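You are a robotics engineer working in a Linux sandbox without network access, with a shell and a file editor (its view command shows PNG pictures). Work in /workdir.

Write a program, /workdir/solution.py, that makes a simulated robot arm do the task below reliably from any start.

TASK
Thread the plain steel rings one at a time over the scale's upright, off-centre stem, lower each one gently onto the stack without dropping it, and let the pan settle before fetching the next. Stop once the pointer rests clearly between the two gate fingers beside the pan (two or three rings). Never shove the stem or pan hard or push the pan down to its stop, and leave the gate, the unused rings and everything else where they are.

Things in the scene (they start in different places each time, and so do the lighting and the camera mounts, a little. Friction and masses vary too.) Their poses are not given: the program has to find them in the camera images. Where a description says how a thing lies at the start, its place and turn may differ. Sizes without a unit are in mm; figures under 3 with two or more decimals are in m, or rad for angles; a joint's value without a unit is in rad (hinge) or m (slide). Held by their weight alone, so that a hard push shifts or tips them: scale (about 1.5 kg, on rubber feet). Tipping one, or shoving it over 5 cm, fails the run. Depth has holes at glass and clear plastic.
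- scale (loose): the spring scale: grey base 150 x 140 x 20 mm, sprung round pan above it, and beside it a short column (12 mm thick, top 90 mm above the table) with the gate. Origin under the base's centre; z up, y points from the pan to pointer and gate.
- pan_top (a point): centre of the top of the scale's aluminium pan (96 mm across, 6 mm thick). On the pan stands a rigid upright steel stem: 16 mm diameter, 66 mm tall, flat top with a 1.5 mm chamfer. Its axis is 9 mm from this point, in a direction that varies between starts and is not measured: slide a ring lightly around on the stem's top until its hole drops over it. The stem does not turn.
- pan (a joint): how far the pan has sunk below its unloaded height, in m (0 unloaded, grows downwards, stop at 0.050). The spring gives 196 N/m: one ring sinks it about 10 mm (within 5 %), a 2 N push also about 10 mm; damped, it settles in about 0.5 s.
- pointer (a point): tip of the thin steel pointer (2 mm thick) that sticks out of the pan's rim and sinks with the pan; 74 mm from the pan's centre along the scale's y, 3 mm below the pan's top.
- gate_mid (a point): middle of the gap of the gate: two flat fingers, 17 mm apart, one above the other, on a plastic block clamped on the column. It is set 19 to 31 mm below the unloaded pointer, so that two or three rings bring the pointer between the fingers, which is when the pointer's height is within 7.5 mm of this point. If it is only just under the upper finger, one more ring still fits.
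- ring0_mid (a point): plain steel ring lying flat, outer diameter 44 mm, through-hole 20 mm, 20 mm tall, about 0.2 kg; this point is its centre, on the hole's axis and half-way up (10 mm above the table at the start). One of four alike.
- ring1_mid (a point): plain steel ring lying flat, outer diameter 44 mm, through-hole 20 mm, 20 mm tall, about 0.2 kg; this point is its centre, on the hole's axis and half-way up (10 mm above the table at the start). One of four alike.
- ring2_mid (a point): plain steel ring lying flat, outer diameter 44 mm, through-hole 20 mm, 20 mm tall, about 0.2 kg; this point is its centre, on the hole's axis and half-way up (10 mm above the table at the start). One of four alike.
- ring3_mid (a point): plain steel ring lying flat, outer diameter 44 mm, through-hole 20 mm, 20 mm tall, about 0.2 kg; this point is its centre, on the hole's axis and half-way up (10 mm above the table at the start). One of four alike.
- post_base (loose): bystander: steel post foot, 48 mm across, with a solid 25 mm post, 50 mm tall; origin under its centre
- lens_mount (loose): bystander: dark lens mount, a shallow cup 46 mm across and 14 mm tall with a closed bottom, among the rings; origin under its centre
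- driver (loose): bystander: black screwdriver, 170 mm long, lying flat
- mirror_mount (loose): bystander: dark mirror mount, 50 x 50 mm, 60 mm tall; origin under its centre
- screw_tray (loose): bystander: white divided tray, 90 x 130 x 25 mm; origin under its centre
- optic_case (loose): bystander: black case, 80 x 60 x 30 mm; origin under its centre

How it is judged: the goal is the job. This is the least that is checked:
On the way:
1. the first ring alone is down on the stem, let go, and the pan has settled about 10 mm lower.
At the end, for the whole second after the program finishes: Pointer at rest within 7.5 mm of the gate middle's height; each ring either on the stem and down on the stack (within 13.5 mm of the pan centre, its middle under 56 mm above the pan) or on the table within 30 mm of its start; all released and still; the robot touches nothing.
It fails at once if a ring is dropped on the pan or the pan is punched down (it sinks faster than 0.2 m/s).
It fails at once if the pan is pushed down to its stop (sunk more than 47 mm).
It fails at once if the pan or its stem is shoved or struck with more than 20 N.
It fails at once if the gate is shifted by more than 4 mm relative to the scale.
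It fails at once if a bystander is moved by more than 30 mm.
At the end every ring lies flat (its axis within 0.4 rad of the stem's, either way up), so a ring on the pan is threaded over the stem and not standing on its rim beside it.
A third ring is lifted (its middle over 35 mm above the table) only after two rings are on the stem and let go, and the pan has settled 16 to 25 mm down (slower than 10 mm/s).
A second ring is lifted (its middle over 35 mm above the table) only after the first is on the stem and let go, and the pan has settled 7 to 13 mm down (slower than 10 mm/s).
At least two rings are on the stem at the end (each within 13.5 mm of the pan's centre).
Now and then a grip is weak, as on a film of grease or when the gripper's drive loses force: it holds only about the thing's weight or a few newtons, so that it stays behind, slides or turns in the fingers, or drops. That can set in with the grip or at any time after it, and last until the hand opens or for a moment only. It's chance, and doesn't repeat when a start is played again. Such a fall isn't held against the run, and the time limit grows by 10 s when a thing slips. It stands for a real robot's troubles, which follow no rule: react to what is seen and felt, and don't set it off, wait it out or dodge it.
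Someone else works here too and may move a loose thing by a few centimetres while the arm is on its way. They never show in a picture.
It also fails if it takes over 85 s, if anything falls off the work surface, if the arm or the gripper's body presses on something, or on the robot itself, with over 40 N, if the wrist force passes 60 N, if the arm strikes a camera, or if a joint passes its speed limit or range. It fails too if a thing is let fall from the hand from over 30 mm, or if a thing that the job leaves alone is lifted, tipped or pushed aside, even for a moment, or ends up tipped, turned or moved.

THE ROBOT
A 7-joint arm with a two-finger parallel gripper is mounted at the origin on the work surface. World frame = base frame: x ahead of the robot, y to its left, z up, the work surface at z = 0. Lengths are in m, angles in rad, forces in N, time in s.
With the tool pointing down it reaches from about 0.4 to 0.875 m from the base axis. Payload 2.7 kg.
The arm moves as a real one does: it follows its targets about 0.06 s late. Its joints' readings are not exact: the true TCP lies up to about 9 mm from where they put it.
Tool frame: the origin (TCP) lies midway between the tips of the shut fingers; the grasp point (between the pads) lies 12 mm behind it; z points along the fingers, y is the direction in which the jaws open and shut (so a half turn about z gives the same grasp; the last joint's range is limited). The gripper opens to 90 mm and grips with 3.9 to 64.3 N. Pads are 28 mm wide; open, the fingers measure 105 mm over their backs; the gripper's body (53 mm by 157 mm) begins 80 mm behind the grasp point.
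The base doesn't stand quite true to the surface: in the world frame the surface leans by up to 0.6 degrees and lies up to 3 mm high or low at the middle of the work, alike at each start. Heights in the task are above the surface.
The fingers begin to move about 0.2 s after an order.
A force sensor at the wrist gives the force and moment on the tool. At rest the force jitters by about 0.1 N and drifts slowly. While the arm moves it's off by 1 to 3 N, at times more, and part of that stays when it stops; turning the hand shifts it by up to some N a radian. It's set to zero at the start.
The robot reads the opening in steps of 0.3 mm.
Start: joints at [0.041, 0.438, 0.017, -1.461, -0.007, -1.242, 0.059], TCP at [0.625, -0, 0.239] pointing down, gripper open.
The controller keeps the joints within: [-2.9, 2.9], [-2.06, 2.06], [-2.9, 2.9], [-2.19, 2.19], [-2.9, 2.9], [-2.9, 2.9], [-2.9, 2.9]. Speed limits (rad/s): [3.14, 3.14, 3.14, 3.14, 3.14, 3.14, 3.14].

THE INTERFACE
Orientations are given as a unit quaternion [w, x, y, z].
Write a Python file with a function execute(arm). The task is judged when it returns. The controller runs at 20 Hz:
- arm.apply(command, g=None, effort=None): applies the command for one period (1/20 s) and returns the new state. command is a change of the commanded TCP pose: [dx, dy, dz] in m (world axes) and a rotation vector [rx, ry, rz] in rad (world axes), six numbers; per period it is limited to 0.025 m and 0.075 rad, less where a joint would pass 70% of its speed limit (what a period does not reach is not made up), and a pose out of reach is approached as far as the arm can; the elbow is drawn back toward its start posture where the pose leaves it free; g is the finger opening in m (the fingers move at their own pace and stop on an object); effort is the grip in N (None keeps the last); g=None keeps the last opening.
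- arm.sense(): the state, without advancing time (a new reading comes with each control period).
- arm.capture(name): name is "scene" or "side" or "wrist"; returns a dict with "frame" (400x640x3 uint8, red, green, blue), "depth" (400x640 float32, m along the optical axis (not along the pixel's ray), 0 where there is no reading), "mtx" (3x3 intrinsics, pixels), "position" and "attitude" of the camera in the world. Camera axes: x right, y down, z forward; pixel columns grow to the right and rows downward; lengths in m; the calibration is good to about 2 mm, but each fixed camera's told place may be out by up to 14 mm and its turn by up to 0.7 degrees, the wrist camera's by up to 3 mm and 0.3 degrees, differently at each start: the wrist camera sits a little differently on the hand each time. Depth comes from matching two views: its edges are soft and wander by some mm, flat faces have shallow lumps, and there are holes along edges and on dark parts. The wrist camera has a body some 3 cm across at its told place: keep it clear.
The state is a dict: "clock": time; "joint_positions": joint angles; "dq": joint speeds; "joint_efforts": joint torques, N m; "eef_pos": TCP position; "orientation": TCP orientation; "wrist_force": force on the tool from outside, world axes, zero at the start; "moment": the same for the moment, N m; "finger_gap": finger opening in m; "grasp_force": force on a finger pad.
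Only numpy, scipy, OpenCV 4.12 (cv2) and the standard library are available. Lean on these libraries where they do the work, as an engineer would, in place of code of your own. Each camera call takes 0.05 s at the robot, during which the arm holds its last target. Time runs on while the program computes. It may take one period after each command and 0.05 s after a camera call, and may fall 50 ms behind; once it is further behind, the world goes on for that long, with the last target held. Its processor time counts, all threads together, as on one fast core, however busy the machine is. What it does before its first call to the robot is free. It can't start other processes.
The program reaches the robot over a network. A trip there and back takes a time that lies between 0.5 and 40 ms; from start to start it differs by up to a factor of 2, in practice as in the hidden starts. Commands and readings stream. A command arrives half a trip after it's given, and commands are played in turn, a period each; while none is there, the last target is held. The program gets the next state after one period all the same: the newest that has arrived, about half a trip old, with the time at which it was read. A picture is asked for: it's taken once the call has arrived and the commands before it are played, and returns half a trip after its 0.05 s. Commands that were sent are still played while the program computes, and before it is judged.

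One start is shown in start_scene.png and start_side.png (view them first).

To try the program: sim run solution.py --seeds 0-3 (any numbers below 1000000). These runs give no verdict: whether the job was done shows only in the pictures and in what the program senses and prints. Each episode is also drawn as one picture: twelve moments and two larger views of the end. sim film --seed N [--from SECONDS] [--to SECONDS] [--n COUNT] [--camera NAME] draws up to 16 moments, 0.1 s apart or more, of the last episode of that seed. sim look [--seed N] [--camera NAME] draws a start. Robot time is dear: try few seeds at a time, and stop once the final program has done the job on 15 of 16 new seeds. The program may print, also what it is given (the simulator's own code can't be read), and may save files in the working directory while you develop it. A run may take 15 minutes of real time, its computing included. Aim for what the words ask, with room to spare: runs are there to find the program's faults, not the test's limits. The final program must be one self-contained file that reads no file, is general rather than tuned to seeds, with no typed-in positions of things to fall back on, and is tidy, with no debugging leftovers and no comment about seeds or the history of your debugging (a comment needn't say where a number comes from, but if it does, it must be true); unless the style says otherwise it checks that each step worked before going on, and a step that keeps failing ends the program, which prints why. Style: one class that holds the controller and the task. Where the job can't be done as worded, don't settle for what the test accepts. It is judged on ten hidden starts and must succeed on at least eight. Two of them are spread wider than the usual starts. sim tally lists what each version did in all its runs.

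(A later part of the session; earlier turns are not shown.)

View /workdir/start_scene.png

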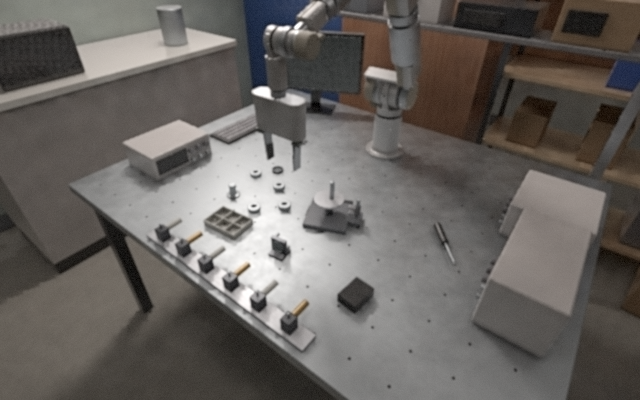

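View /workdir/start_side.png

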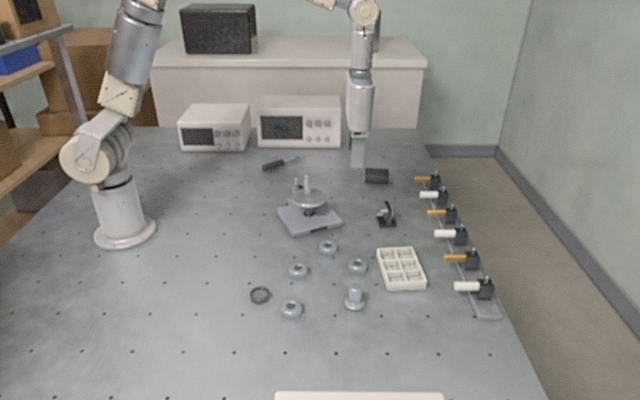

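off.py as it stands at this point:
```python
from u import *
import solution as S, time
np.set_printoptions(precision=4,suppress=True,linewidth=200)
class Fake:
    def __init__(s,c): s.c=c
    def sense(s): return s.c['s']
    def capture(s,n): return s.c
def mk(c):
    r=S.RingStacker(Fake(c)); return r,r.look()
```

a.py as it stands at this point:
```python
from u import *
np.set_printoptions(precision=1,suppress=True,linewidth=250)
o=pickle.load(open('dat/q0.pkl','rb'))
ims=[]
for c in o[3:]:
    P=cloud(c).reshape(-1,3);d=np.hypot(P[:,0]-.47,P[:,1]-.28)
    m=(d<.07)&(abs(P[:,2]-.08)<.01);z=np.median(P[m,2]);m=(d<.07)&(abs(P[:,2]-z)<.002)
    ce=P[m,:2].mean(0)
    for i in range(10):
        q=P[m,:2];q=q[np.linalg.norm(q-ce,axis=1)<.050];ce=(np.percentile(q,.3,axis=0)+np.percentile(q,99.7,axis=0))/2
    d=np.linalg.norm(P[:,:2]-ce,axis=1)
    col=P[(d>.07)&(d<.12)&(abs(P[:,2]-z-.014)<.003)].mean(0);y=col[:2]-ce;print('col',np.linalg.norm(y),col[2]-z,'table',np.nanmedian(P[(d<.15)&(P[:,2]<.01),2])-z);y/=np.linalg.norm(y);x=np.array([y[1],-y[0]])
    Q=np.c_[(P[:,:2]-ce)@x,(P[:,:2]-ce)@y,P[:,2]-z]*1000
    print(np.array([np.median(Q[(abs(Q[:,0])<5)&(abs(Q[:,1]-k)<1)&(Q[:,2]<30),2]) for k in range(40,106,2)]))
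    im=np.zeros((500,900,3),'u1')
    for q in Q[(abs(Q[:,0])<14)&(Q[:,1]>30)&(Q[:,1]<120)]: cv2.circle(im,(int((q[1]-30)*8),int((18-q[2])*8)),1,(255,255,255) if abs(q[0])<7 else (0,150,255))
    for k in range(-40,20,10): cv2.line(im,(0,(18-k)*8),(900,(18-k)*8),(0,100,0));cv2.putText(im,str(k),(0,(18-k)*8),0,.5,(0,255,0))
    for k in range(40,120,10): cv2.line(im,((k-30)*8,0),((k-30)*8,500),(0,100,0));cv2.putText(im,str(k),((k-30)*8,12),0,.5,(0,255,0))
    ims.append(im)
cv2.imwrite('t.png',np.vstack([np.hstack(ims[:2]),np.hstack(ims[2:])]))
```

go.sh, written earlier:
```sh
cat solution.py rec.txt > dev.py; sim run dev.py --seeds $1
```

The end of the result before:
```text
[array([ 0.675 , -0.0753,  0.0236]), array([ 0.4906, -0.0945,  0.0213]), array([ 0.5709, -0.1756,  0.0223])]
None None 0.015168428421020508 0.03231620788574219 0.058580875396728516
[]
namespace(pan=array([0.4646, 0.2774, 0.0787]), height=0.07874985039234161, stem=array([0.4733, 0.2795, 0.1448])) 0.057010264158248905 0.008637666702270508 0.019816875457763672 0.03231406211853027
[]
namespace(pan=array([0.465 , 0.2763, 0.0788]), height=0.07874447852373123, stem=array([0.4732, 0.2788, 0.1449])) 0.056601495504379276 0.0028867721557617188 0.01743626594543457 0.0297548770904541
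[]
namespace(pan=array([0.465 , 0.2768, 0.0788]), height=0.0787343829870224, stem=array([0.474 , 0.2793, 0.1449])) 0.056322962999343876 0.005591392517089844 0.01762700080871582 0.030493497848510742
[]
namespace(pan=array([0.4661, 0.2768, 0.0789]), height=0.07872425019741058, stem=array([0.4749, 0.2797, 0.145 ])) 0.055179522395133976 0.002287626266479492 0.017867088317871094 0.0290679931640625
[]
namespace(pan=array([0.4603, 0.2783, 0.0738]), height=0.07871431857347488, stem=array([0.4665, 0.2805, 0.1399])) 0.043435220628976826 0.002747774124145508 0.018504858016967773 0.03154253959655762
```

```bash
cd /workdir; time sh go.sh 1; ls pics
```

```text
seed 1: stopped at 55.96 s: the program stopped with an error, or used up its computing time (55.96 s, 0.14 s of it while the program computed)
  peaks (forces smoothed over 0.04 s; joint_speed as a share of its limit): {'wrist_N': 19.47, 'joint_speed': 0.41}
  printed:
    Traceback (most recent call last):
      File "/workdir/dev.py", line 430, in execute
        pickle.dump((r.log,r.shots),open(name,'wb'))
        ~~~~~~~~~~~^^^^^^^^^^^^^^^^^^^^^^^^^^^^^^^^^
    OSError: [Errno 27] File too large
    [  3.3 s] found the scale and 4 rings
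    0 namespace(pan=array([0.47004431, 0.27343202, 0.08020343]), height=0.0782877653837204, stem=array([0.46584404, 0.28158194, 0.14618962])) [0.056122564733028416, 0.05588557666540146]
    near [array([ 0.0015,  0.0008, -0.0011])]
    [465.6 282.4 145.8] [469.7 274.7  79.8] [ 1.2  0.5 13.6] [-0.015  0.007  1.   ]
    [465.8 282.4 145.8] [469.7 274.7  79.8] [ 1.2  0.7 13.6] [-0.015  0.007  1.   ]
    [465.5 282.2 145.8] [469.7 274.7  79.8] [ 1.1  0.7 13.7] [-0.016  0.007  1.   ]
    [465.6 282.3 145.8] [469.7 274.6  79.8] [ 1.5  1.  14. ] [-0.014  0.004  1.   ]
    True
    sunk -5.640089511871338e-06 [-0.81703598 -0.22075877 -1.99518978]
    True
    sunk 3.540515899658203e-05 [-0.66519032 -0.35503542 -2.07770067]
    True
    [ 21.4 s] 1 0.06811435520648956 [0.0561 0.0559 0.0548 0.0545]
    near [array([ 0.0013,  0.001 , -0.0011])]
    [465.8 282.4 135.6] [469.9 274.8  69.6] [ 1.7  0.3 15.2] [-0.013  0.014  1.   ]
    [465.9 282.4 135.6] [469.8 274.8  69.6] [ 1.7  0.1 15.2] [-0.014  0.012  1.   ]
    [465.5 282.3 135.6] [469.8 274.7  69.6] [ 1.8  0.2 15.2] [-0.018  0.014  1.   ]
    [465.7 282.5 135.6] [469.7 274.7  69.6] [ 1.7  0.5 15.2] [-0.017  0.011  1.   ]
    True
    sunk 1.1801719665527344e-05 [-0.91465441 -0.23587379 -1.91925001]
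    True
    sunk 6.794929504394531e-06 [-0.7830273  -0.37617468 -1.55049664]
    True
    [ 38.6 s] 2 0.057843104004859924 [0.0561 0.0559 0.0548 0.0545 0.0547 0.0546]
    near [array([ 0.0004,  0.0009, -0.0008])]
    [465.6 281.1 125.5] [470.1 273.8  59.6] [ 0.8  1.9 14.2] [-0.016  0.012  1.   ]
    [465.9 281.4 125.5] [470.1 273.8  59.6] [ 0.8  1.4 14.3] [-0.013  0.013  1.   ]
    [465.8 281.3 125.6] [470.1 273.8  59.6] [ 0.7  1.6 14.3] [-0.013  0.011  1.   ]
    [466.  281.4 125.6] [470.1 273.9  59.6] [ 0.8  1.7 14.3] [-0.013  0.014  1.   ]
    True
    sunk -0.00012971460819244385 [ 0.3719259   0.11984249 -1.64523247]
    True
    sunk 0.002038434147834778 [ 2.95785966  1.31988267 -1.25541791]
    True
    [ 56.0 s] 3 0.04803750663995743 [0.0561 0.0559 0.0548 0.0545 0.0547 0.0546 0.0546 0.0547]
    dat/r24187.pkl
seed 1 drawn, picture: /workdir/pics/film_3_1.png
1 run
film_2_0.png
film_3_1.png
look_1.png
look_2.png
look_3.png
look_4.png
look_5.png
look_6.png

real	1m15.789s
user	0m0.033s
sys	0m0.012s
```

View /workdir/pics/film_3_1.png

```bash
cd /workdir; ls -la dat; rm dat/r*; cat > rec.txt <<'E'

_execute = execute
def execute(arm):
    import pickle, time, traceback, os
    class Rec:
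        def __init__(s): s.log=[]; s.shots=[]
        def sense(s): return arm.sense()
        def apply(s,c,g=None,effort=None):
            r=arm.apply(c,g,effort); s.log.append((np.array(c),g,r)); return r
        def capture(s,n):
            c=arm.capture(n); c=dict(c); c['s']=arm.sense(); s.shots.append(c); return c
    r=Rec()
    try: _execute(r)
    except Exception: print(traceback.format_exc())
    finally:
        name='dat/r%d'%(r.shots[0]['position'][0]*1e8%100000); print(name)
        pickle.dump(r.log,open(name+'.log','wb'))
        for i,c in enumerate(r.shots): pickle.dump(c,open(name+'_%03d.pkl'%i,'wb'))
E
cat >> off.py <<'E'
import glob
def load(n): return pickle.load(open('dat/r%s.log'%n,'rb')),[pickle.load(open(f,'rb')) for f in sorted(glob.glob('dat/r%s_*.pkl'%n))]
E
sh go.sh 2-3
```

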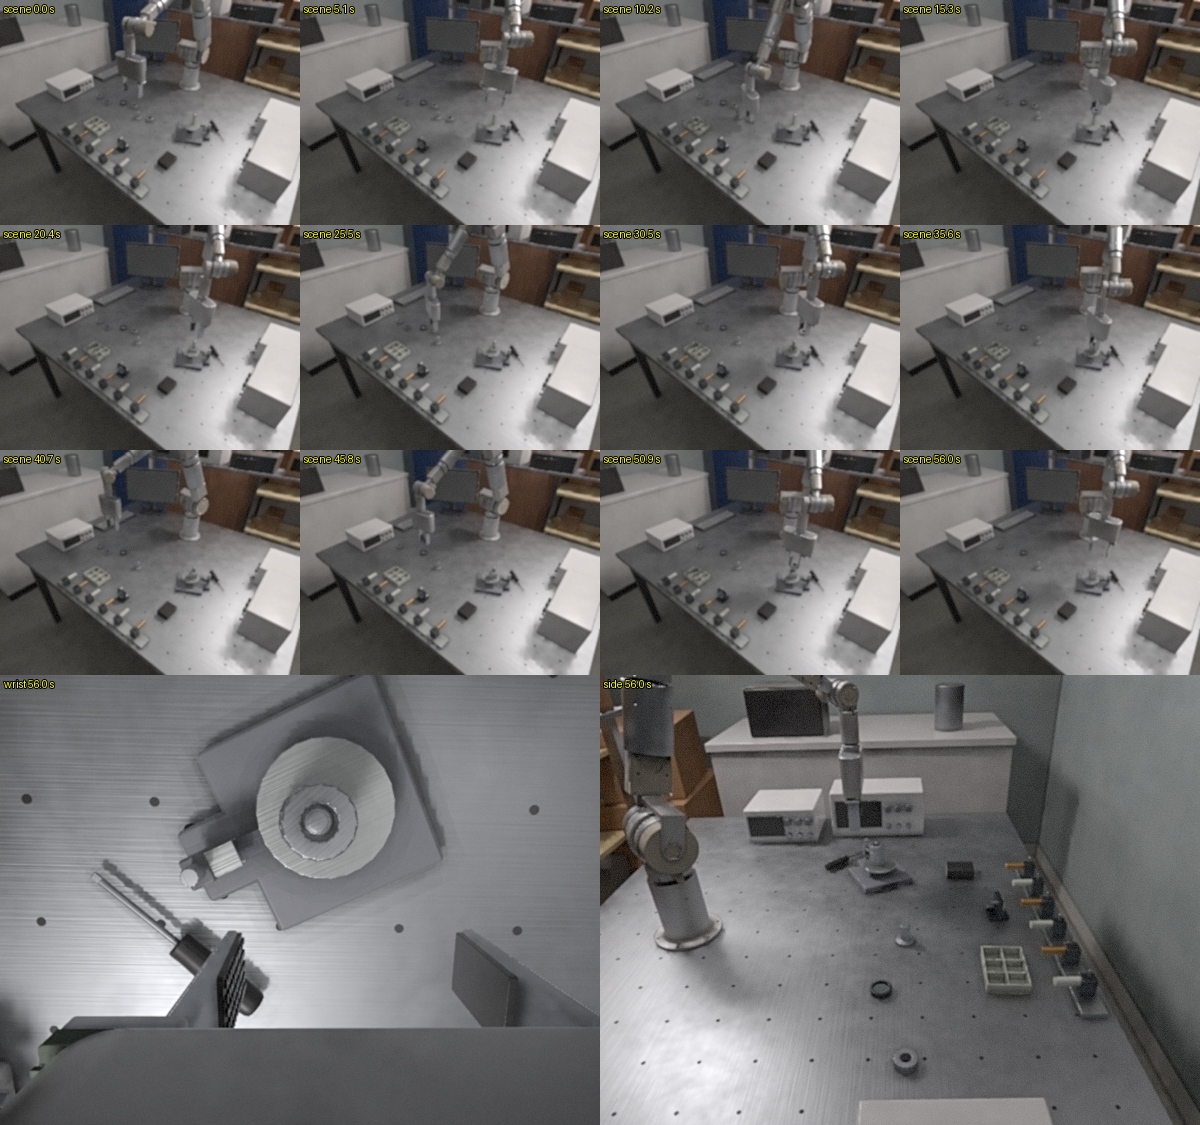

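```text
total 83056
drwxr-xr-x 2 agent agent     4096 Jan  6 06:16 .
drwxr-xr-x 4 agent agent     4096 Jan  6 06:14 ..
-rw-r--r-- 1 agent agent  5377871 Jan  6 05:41 p0.pkl
-rw-r--r-- 1 agent agent 12550370 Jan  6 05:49 q0.pkl
-rw-r--r-- 1 agent agent 67108864 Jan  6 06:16 r24187.pkl
seed 2: ran (54.46 s, 0.29 s of it while the program computed)
  peaks (forces smoothed over 0.04 s; joint_speed as a share of its limit): {'wrist_N': 17.58, 'joint_speed': 0.27}; upsets: ['ring0 was moved 19 mm at 38.9 s']
  printed:
    [  3.3 s] found the scale and 4 rings
    0 namespace(pan=array([0.53464624, 0.19214989, 0.08013438]), height=0.07839386910200119, stem=array([0.52494107, 0.19069156, 0.1460301 ])) [0.05714564865827561, 0.057375774741172794]
    near [array([ 0.0007,  0.0003, -0.001 ])]
    [524.7 190.7 146. ] [534.2 192.4  80.1] [-1.6 -1.7 12.4] [-0.011  0.012  1.   ]
    [524.6 190.9 146. ] [534.1 192.3  80.1] [-1.9 -2.9 12.1] [-0.011  0.008  1.   ]
    [524.6 191.  145.9] [534.2 192.4  80. ] [-1.6 -3.2 12.2] [-0.012  0.011  1.   ]
    [524.7 190.8 146. ] [534.3 192.4  80.1] [-1.6 -3.6 12.2] [-0.01   0.009  1.   ]
    True
    sunk 7.311999797821045e-05 [-0.20596494 -0.16581677 -1.9146173 ]
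    True
    sunk -4.529207944869995e-05 [ 0.04097202  0.05736769 -2.02534306]
    True
    [ 20.3 s] 1 0.06804339587688446 [0.0571 0.0574 0.0559 0.056 ]
    near [array([ 0.0004,  0.0009, -0.0011])]
    [524.6 191.  135.6] [533.9 192.7  69.7] [-0.8 -1.8 14.3] [-0.009  0.013  1.   ]
    [524.3 191.1 135.5] [533.8 192.6  69.6] [-0.8 -2.2 14.3] [-0.009  0.017  1.   ]
    [524.5 191.2 135.5] [533.9 192.7  69.6] [-0.8 -2.2 14.3] [-0.01   0.017  1.   ]
    [524.4 191.1 135.6] [533.9 192.7  69.7] [-0.7 -2.2 14.3] [-0.01   0.017  1.   ]
    True
    sunk -6.57886266708374e-05 [-0.07426764 -0.12465515 -1.97243578]
    True
    sunk -3.769993782043457e-05 [ 0.04606734 -0.0726564  -1.90129568]
    True
    [ 36.4 s] 2 0.05810496583580971 [0.0571 0.0574 0.0559 0.056  0.056  0.0559]
    near [array([-0.0001,  0.0017, -0.0007])]
    [524.5 190.8 125.6] [534.2 192.4  59.7] [-1.6 -1.5 11.8] [-0.012  0.013  1.   ]
    [524.7 190.6 125.6] [534.2 192.4  59.7] [-1.8 -1.8 11.4] [-0.013  0.014  1.   ]
    [524.4 190.7 125.6] [534.1 192.3  59.7] [-1.9 -1.9 11.2] [-0.01   0.015  1.   ]
    [524.3 190.8 125.6] [534.  192.4  59.7] [-1.8 -1.8 11.1] [-0.012  0.014  1.   ]
    True
    sunk 0.0049513354897499084 [ 0.38646809 -0.0784646  -0.84624112]
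    True
    sunk 0.00037967413663864136 [ 0.26163297  1.83463205 -2.07260016]
    True
    [ 53.0 s] 3 0.04781321436166763 [0.0571 0.0574 0.0559 0.056  0.056  0.0559 0.0563 0.0561]
    dat/r23905
seed 3: ran (55.78 s, 0.23 s of it while the program computed)
  peaks (forces smoothed over 0.04 s; joint_speed as a share of its limit): {'wrist_N': 16.42, 'joint_speed': 0.58}; upsets: ['ring0 was moved 25 mm at 2.3 s']
  printed:
    [  3.3 s] found the scale and 4 rings
    0 namespace(pan=array([0.47133646, 0.18060531, 0.08129746]), height=0.07845126837491989, stem=array([0.47832577, 0.17519592, 0.14735271])) [0.05510896539688111, 0.055827417433261875]
    near [array([-0.0016,  0.0008, -0.0011])]
    [488.5 200.1 146.8] [481.5 205.6  80.7] [-2.6 -1.  14.5] [-0.012  0.003  1.   ]
    [488.5 200.4 146.8] [481.3 205.5  80.7] [-3.2 -1.  13.8] [-0.013  0.002  1.   ]
    [488.7 200.3 146.8] [481.5 205.7  80.7] [-2.9 -0.7 13.7] [-0.015  0.001  1.   ]
    [488.6 200.3 146.8] [481.4 205.6  80.7] [-2.6 -0.8 13.7] [-0.014 -0.     1.   ]
    True
    sunk -7.241964340209961e-06 [ 0.02410878 -0.91336127 -1.9340263 ]
    True
    sunk -4.328787326812744e-05 [-0.23071062 -0.61273608 -2.04359285]
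    True
    [ 21.3 s] 1 0.06871110945940018 [0.0551 0.0558 0.0515 0.0514]
    near [array([ 0.0002,  0.0008, -0.0006])]
    [490.5 198.4 137.4] [483.5 203.5  71.4] [ 0.8 -0.6 17.6] [-0.012  0.007  1.   ]
    [490.5 198.7 137.5] [483.5 203.5  71.4] [ 1.4 -0.3 17.6] [-0.012  0.004  1.   ]
    [490.3 198.7 137.4] [483.6 203.5  71.4] [ 1.4 -0.2 17.2] [-0.012  0.005  1.   ]
    [490.6 198.8 137.4] [483.6 203.5  71.3] [ 1.2 -0.2 16.9] [-0.01   0.004  1.   ]
    True
    sunk -6.766617298126221e-05 [ 0.49096294  0.23223055 -1.95047393]
    True
    sunk 0.0009456425905227661 [ 1.73922023  0.52612144 -2.03605157]
    True
    [ 38.0 s] 2 0.058523207902908325 [0.0551 0.0558 0.0515 0.0514 0.0506 0.0505]
    near [array([ 0.0001,  0.0008, -0.0005])]
    [490.5 198.5 127.2] [483.2 203.7  61.1] [ 1.   0.2 11.4] [-0.747  0.014  0.665]
    [490.3 198.4 127.1] [483.2 203.6  61.1] [ 1.   0.3 15. ] [-0.577 -0.04   0.815]
    [490.2 198.4 127.2] [483.1 203.6  61.1] [1.  0.3 6.2] [-0.807  0.079  0.585]
    [490.5 198.4 127.1] [483.3 203.6  61.1] [ 1.   0.3 11.7] [-0.723  0.067  0.688]
    True
    sunk -4.986673593521118e-05 [ 0.12229001 -0.2187356   0.07197459]
    True
    sunk 0.006945516914129257 [1.18138355 0.24700136 1.44027022]
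    True
    [ 54.4 s] 2 0.05853957310318947 [0.0551 0.0558 0.0515 0.0514 0.0506 0.0505 0.0502 0.0507]
    dat/r24171
seed 2 drawn, picture: /workdir/pics/film_5_2.png
seed 3 drawn, picture: /workdir/pics/film_5_3.png
2 run
```

```bash
cd /workdir; cat > pl.py <<'E'
from off import *
import sys
def plot(n,t0=0,t1=200):
    log,sh=load(n)
    t=np.array([l[2]['clock'] for l in log]);F=np.array([l[2]['wrist_force'] for l in log]);P=np.array([l[2]['eef_pos'] for l in log])
    C=np.cumsum([l[0][:3] for l in log],0)+P[0]
    G=np.array([[l[2]['finger_gap']*1000,l[2]['grasp_force']] for l in log])
    m=(t>=t0)&(t<=t1);W=1900;ims=[]
    for Y,lo,hi,st in((P,-.4,.8,.2),((P-C)*1000,-5,5,1),(F,-12,12,2),(G,0,100,10)):
        im=np.full((280,W,3),255,'u1');X=lambda a:((a-t[m][0])/(t[m][-1]-t[m][0])*W)
        for k in np.arange(lo,hi,st):y=int(280-(k-lo)/(hi-lo)*280);cv2.line(im,(0,y),(W,y),(220,)*3);cv2.putText(im,'%.1f'%k,(0,y),0,.35,0)
        for k in range(int(t[m][0]),int(t[m][-1])+1):cv2.line(im,(int(X(k)),0),(int(X(k)),280),(220,)*3);cv2.putText(im,str(k),(int(X(k)),10),0,.35,0)
        for j in range(Y.shape[1]):cv2.polylines(im,[np.c_[X(t[m]),280-(Y[m,j]-lo)/(hi-lo)*280].astype('i4')],0,[(0,0,255),(0,160,0),(255,0,0)][j])
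        ims.append(im)
    cv2.imwrite('t.png',np.vstack(ims))
    sh=[(i,c) for i,c in enumerate(sh) if t0<=c['s']['clock']<=t1];k=[];last=-9
    for i,c in sh:
        if c['s']['clock']-last>.6:
            f=c['frame'][...,::-1].copy();cv2.putText(f,'%d: %.1f'%(i,c['s']['clock']),(5,380),0,1,(0,255,255),2);k.append(cv2.resize(f,(480,300)));last=c['s']['clock']
    k+=[k[0]*0]*(-len(k)%4)
    cv2.imwrite('t2.png',np.vstack([np.hstack(k[i:i+4]) for i in range(0,len(k),4)]))
plot(sys.argv[1],*map(float,sys.argv[2:]))
E
python3 pl.py 24171
```

View /workdir/t.png

View /workdir/t2.png

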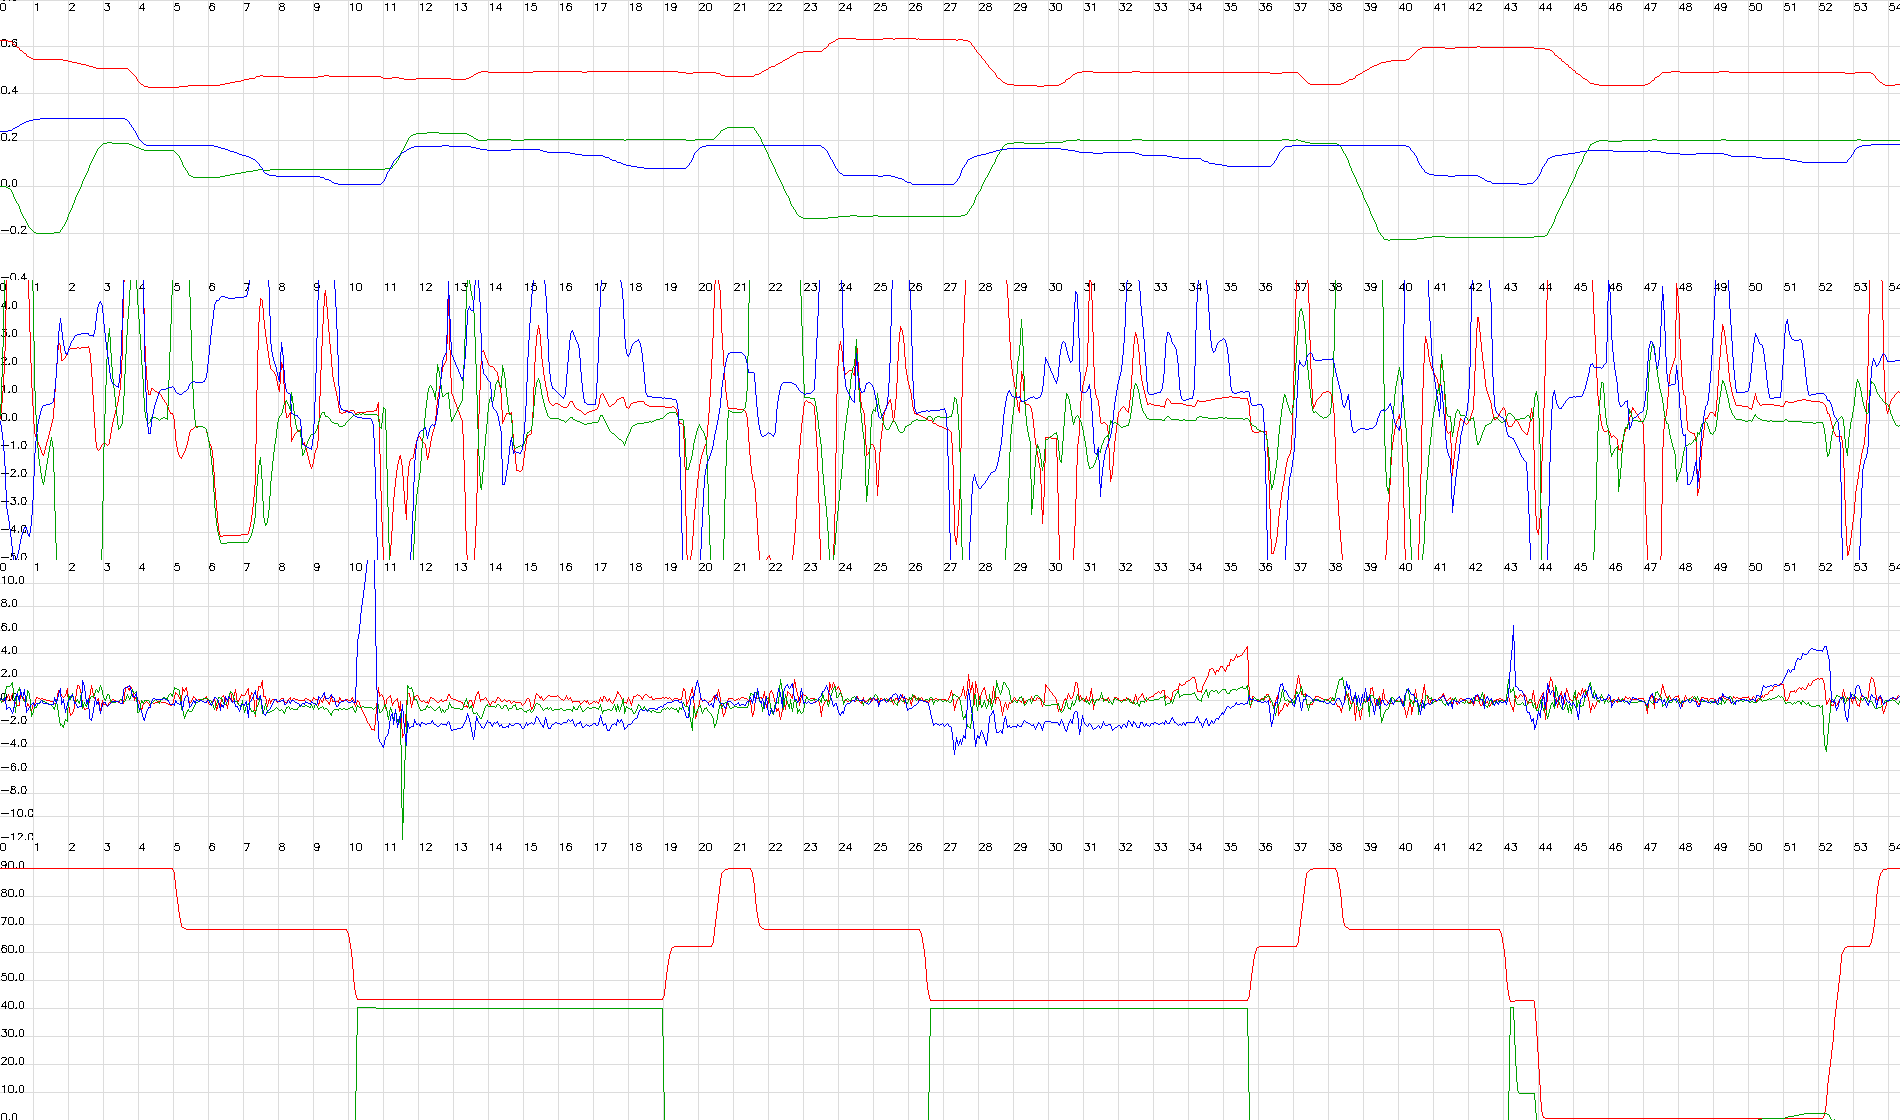

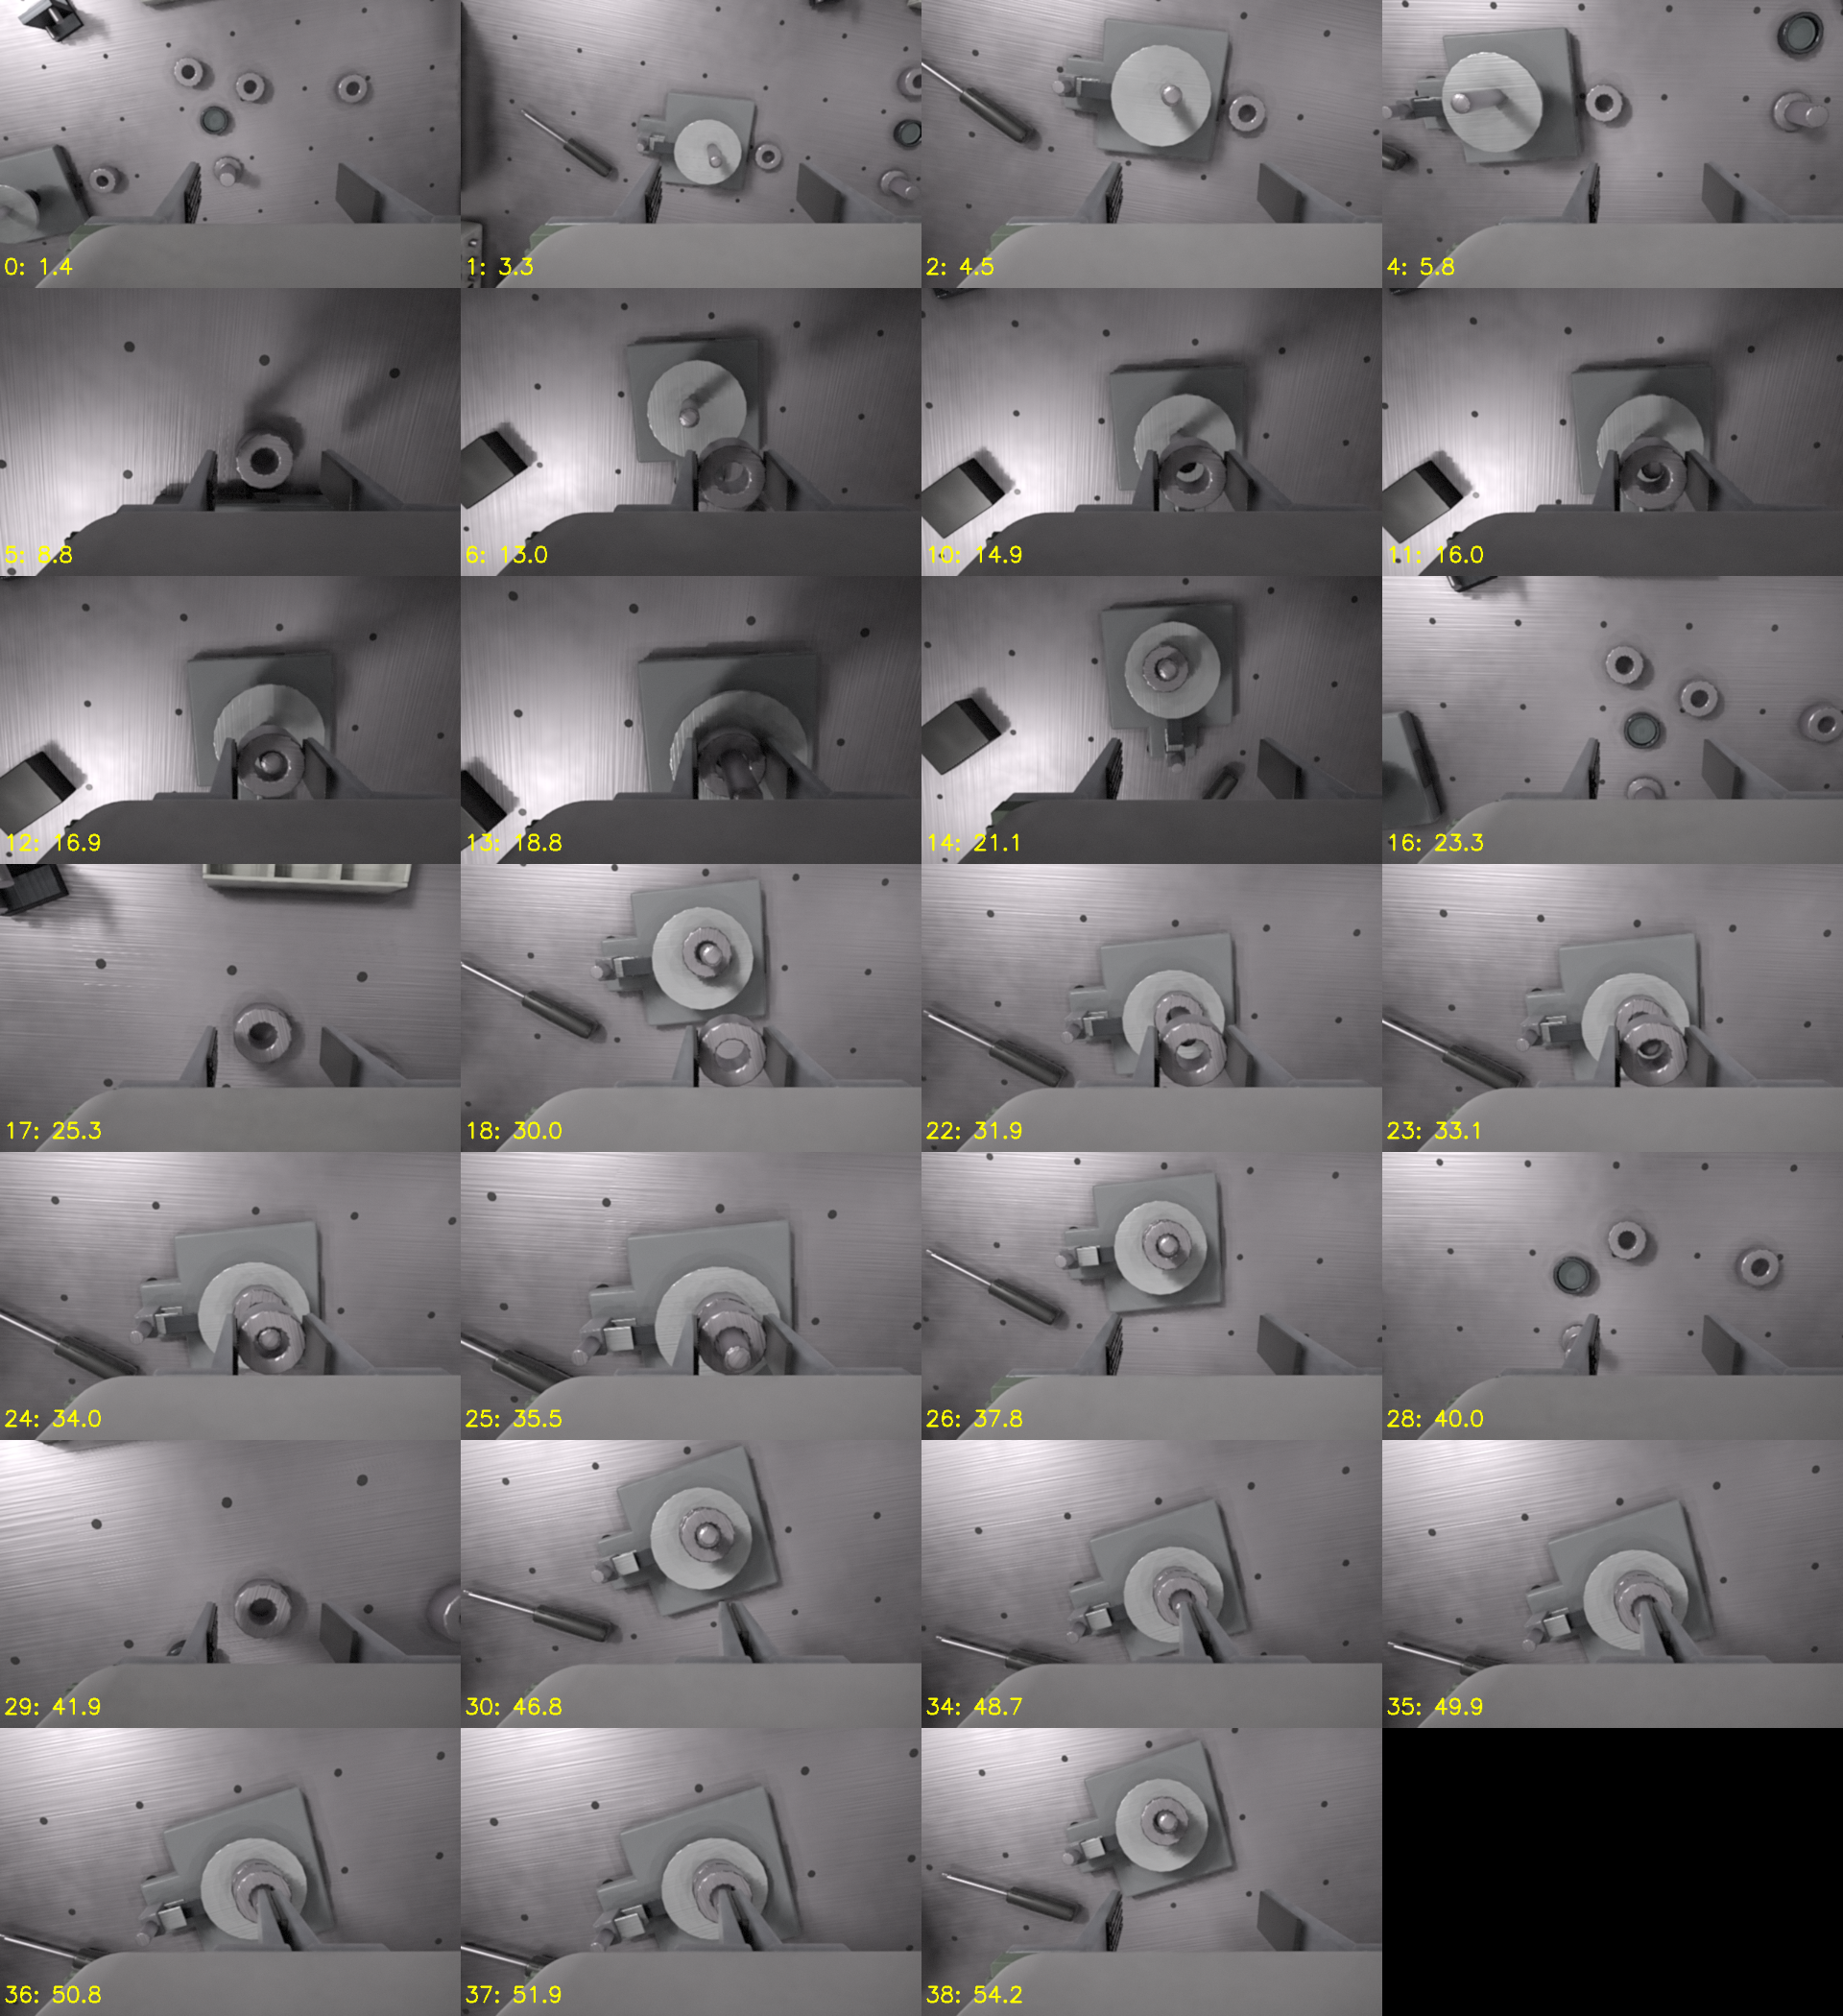

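```bash
cd /workdir; cat > a.py <<'E'
from off import *
np.set_printoptions(precision=1)
ims=[]
for n in (23905,24171):
  log,sh=load(n)
  for b in (6,18,30):
    if sh[b]['s']['finger_gap']<.03: continue
    st=[]
    for i in range(b,b+7):
        r,v=mk(sh[i]);h=r.find_held_ring(v);Rc=rot(sh[i]['attitude'])
        if i<b+4: s=r.find_scale(v,v.origin,.2);st.append(s.stem)
        print(i,'ring in cam',Rc.inv().apply(h.top-v.origin)*1e3,'tool',r.attitude.inv().apply(h.top-r.goal)*1e3,'stem-ring',(np.mean(st,0)-h.top)*1e3,'tilt',(h.axis[:2]+v.table[:2])*1e3,v.table*1e3)
    g,_=r.rectify(v,v.frame,h.top,h.top[2]-r.lift(v,h.top,0)[2],.028,.000125);g=cv2.convertScaleAbs(cv2.GaussianBlur(g,(0,0),1.5),alpha=1.5)
    d=(np.mean(st,0)-h.top)/.000125
    for c,rad,col in(((224,224),176,(0,255,0)),((224,224),80,(0,255,0)),((224+d[0],224+d[1]),64,(0,0,255))):
        for a in np.arange(0,6.28,.2): cv2.circle(g,(int(c[0]+rad*np.cos(a)),int(c[1]+rad*np.sin(a))),1,col,-1)
    ims.append(g)
cv2.imwrite('t2.png',np.vstack([np.hstack(ims[:3]),np.hstack(ims[3:]+[g*0])]))
E
python3 pl.py 23905 21 37;python3 a.py
```

View /workdir/t2.png

View /workdir/t.png

```text
6 ring in cam [ 23.4  27.5 177.1] tool [ -0.    0.3 -13.9] stem-ring [ 55.6  16.6 -37.5] tilt [-0.7  9.4] [10.8 -2.5 -3.6]
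7 ring in cam [ 23.5  27.7 177.2] tool [ -0.6   1.1 -13.6] stem-ring [ 55.8  18.  -37.2] tilt [-0.3  5.7] [10.8 -2.6 -3.6]
8 ring in cam [ 23.4  27.7 177.2] tool [ -0.5   1.1 -13.6] stem-ring [ 55.6  18.3 -37.3] tilt [-1.3  8.7] [10.8 -2.6 -3.6]
9 ring in cam [ 23.6  27.7 177.2] tool [ -0.5   1.3 -13.6] stem-ring [ 55.5  18.8 -37.3] tilt [0.2 6.2] [10.7 -2.5 -3.6]
10 ring in cam [ 23.6  27.7 177.2] tool [ -1.1   1.6 -13.1] stem-ring [ -1.   -3.2 -27.5] tilt [0.7 1.3] [10.9 -2.8 -3.9]
11 ring in cam [ 23.3  27.7 177.2] tool [ -0.4   1.1 -13.6] stem-ring [ -2.4  -2.8 -14.1] tilt [2.1 4.7] [11.  -2.7 -4.1]
12 ring in cam [ 23.5  27.7 177.2] tool [ -0.3   1.6 -13.6] stem-ring [-2.3 -2.4 -3.7] tilt [-2.6  5. ] [11.1 -2.9 -4.1]
18 ring in cam [ 23.6  28.4 176.9] tool [ -1.1   1.1 -14. ] stem-ring [ 56.4  10.5 -39.4] tilt [ 1.7 10.1] [10.3 -2.5 -3.4]
19 ring in cam [ 23.6  28.4 176.9] tool [ -1.1   1.3 -14. ] stem-ring [ 56.2  10.9 -39.4] tilt [ 1.7 14.4] [10.4 -2.4 -3.5]
20 ring in cam [ 23.4  28.5 176.9] tool [ -1.1   1.2 -14.1] stem-ring [ 56.2  10.9 -39.4] tilt [ 0.5 14.2] [10.4 -2.4 -3.5]
21 ring in cam [ 23.4  28.4 176.9] tool [ -1.    1.2 -14. ] stem-ring [ 56.1  11.  -39.4] tilt [ 0.5 14.7] [10.5 -2.6 -3.5]
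22 ring in cam [ 23.1  28.4 176.9] tool [ -1.5   1.3 -13.6] stem-ring [  0.6  -4.  -26.8] tilt [0.5 8.9] [10.4 -2.7 -3.7]
23 ring in cam [ 23.6  28.3 176.9] tool [ -1.    1.4 -14. ] stem-ring [ -1.1  -1.  -12.1] tilt [-2.3 12.9] [10.6 -2.9 -3.9]
24 ring in cam [ 23.2  28.3 176.9] tool [ -1.   1. -14.] stem-ring [-1.  -0.6 -1.7] tilt [ 0.1 12.6] [10.7 -3.  -3.9]
30 ring in cam [ 23.2  28.2 177.5] tool [ -0.9   1.  -13.7] stem-ring [ 56.7  11.7 -36.9] tilt [-1.6 10.5] [10.5 -2.8 -3.5]
31 ring in cam [ 23.4  28.3 177.6] tool [ -1.    1.2 -13.5] stem-ring [ 57.   11.9 -36.5] tilt [-2.4 11.6] [10.3 -2.6 -3.4]
32 ring in cam [ 23.4  28.3 177.5] tool [ -1.1   1.3 -13.5] stem-ring [ 57.1  12.  -36.3] tilt [ 0.4 12.1] [10.4 -2.7 -3.4]
33 ring in cam [ 23.4  28.2 177.5] tool [ -1.    1.3 -13.4] stem-ring [ 56.9  12.  -36.2] tilt [-1.9 11.4] [10.5 -2.8 -3.5]
34 ring in cam [ 23.4  28.4 177.6] tool [ -1.8   0.8 -13. ] stem-ring [  0.2  -2.3 -28.9] tilt [ 0.6 10.4] [10.7 -2.8 -3.9]
35 ring in cam [ 23.4  28.4 177.6] tool [ -1.3   1.  -13.3] stem-ring [ -2.2   1.9 -14. ] tilt [3.2 5.8] [10.7 -3.  -3.9]
36 ring in cam [ 23.4  28.4 177.6] tool [ -1.2   1.3 -13.4] stem-ring [-1.4  0.7 -3.5] tilt [-0.9 12.7] [10.8 -3.1 -4. ]
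6 ring in cam [ 23.3  27.7 176. ] tool [  0.    0.5 -15.4] stem-ring [ 29.1 -28.  -40.1] tilt [0.  7.1] [11.5  3.8 -4. ]
7 ring in cam [ 23.1  27.6 176. ] tool [  0.1   1.2 -14.8] stem-ring [ 29.6 -27.9 -39.4] tilt [-1.4  5.7] [11.6  3.7 -4.1]
8 ring in cam [ 23.1  27.7 176. ] tool [ -0.2   1.2 -14.7] stem-ring [ 29.4 -28.1 -39.3] tilt [-3.7  5. ] [11.4  3.9 -4. ]
9 ring in cam [ 23.1  27.6 176. ] tool [ -0.    1.  -14.8] stem-ring [ 29.1 -28.  -39.3] tilt [-2.9  3.8] [11.6  3.9 -4.1]
10 ring in cam [ 23.2  27.5 176. ] tool [  0.1   1.1 -14.8] stem-ring [  0.3   0.4 -25.7] tilt [-0.6  4.9] [12.5  2.9 -4.2]
11 ring in cam [ 22.9  27.6 176. ] tool [ -0.1   0.7 -14.8] stem-ring [ -2.4  -0.7 -12.8] tilt [-5.   4.2] [12.4  2.9 -4.2]
12 ring in cam [ 23.1  27.6 176. ] tool [ -0.1   1.  -14.8] stem-ring [-2.  -0.5 -2.4] tilt [-2.2  4.4] [12.5  2.4 -4.2]
18 ring in cam [ 23.1  28.2 174.8] tool [ -0.9   1.2 -16.1] stem-ring [ 56.5  11.8 -41.9] tilt [-3.3  9.8] [ 8.7  2.5 -2.1]
19 ring in cam [ 23.1  28.2 174.7] tool [ -0.3   1.  -16.4] stem-ring [ 56.   11.7 -42. ] tilt [-3.6  6. ] [ 8.5  2.3 -1.9]
20 ring in cam [ 23.   28.2 174.7] tool [ -0.3   0.9 -16.4] stem-ring [ 56.   11.7 -41.6] tilt [-3.5  7.3] [ 8.5  2.4 -1.9]
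21 ring in cam [ 23.   28.3 174.7] tool [ -0.4   0.9 -16.3] stem-ring [ 56.2  11.7 -41.2] tilt [-1.8  6.2] [ 8.4  2.4 -1.9]
22 ring in cam [ 23.   28.2 174.7] tool [ -0.9   0.8 -15.7] stem-ring [  1.8   0.1 -25.5] tilt [1.6 7.6] [ 8.6  2.1 -2.2]
23 ring in cam [ 23.1  28.4 174.8] tool [ -0.6   0.9 -16.1] stem-ring [  1.    0.  -10.7] tilt [-2.2  9.9] [ 9.   1.9 -2.4]
24 ring in cam [ 23.1  28.4 174.7] tool [ -0.5   1.  -16.1] stem-ring [ 0.9  0.1 -0.5] tilt [-1.4  8.8] [ 9.1  1.9 -2.5]
```

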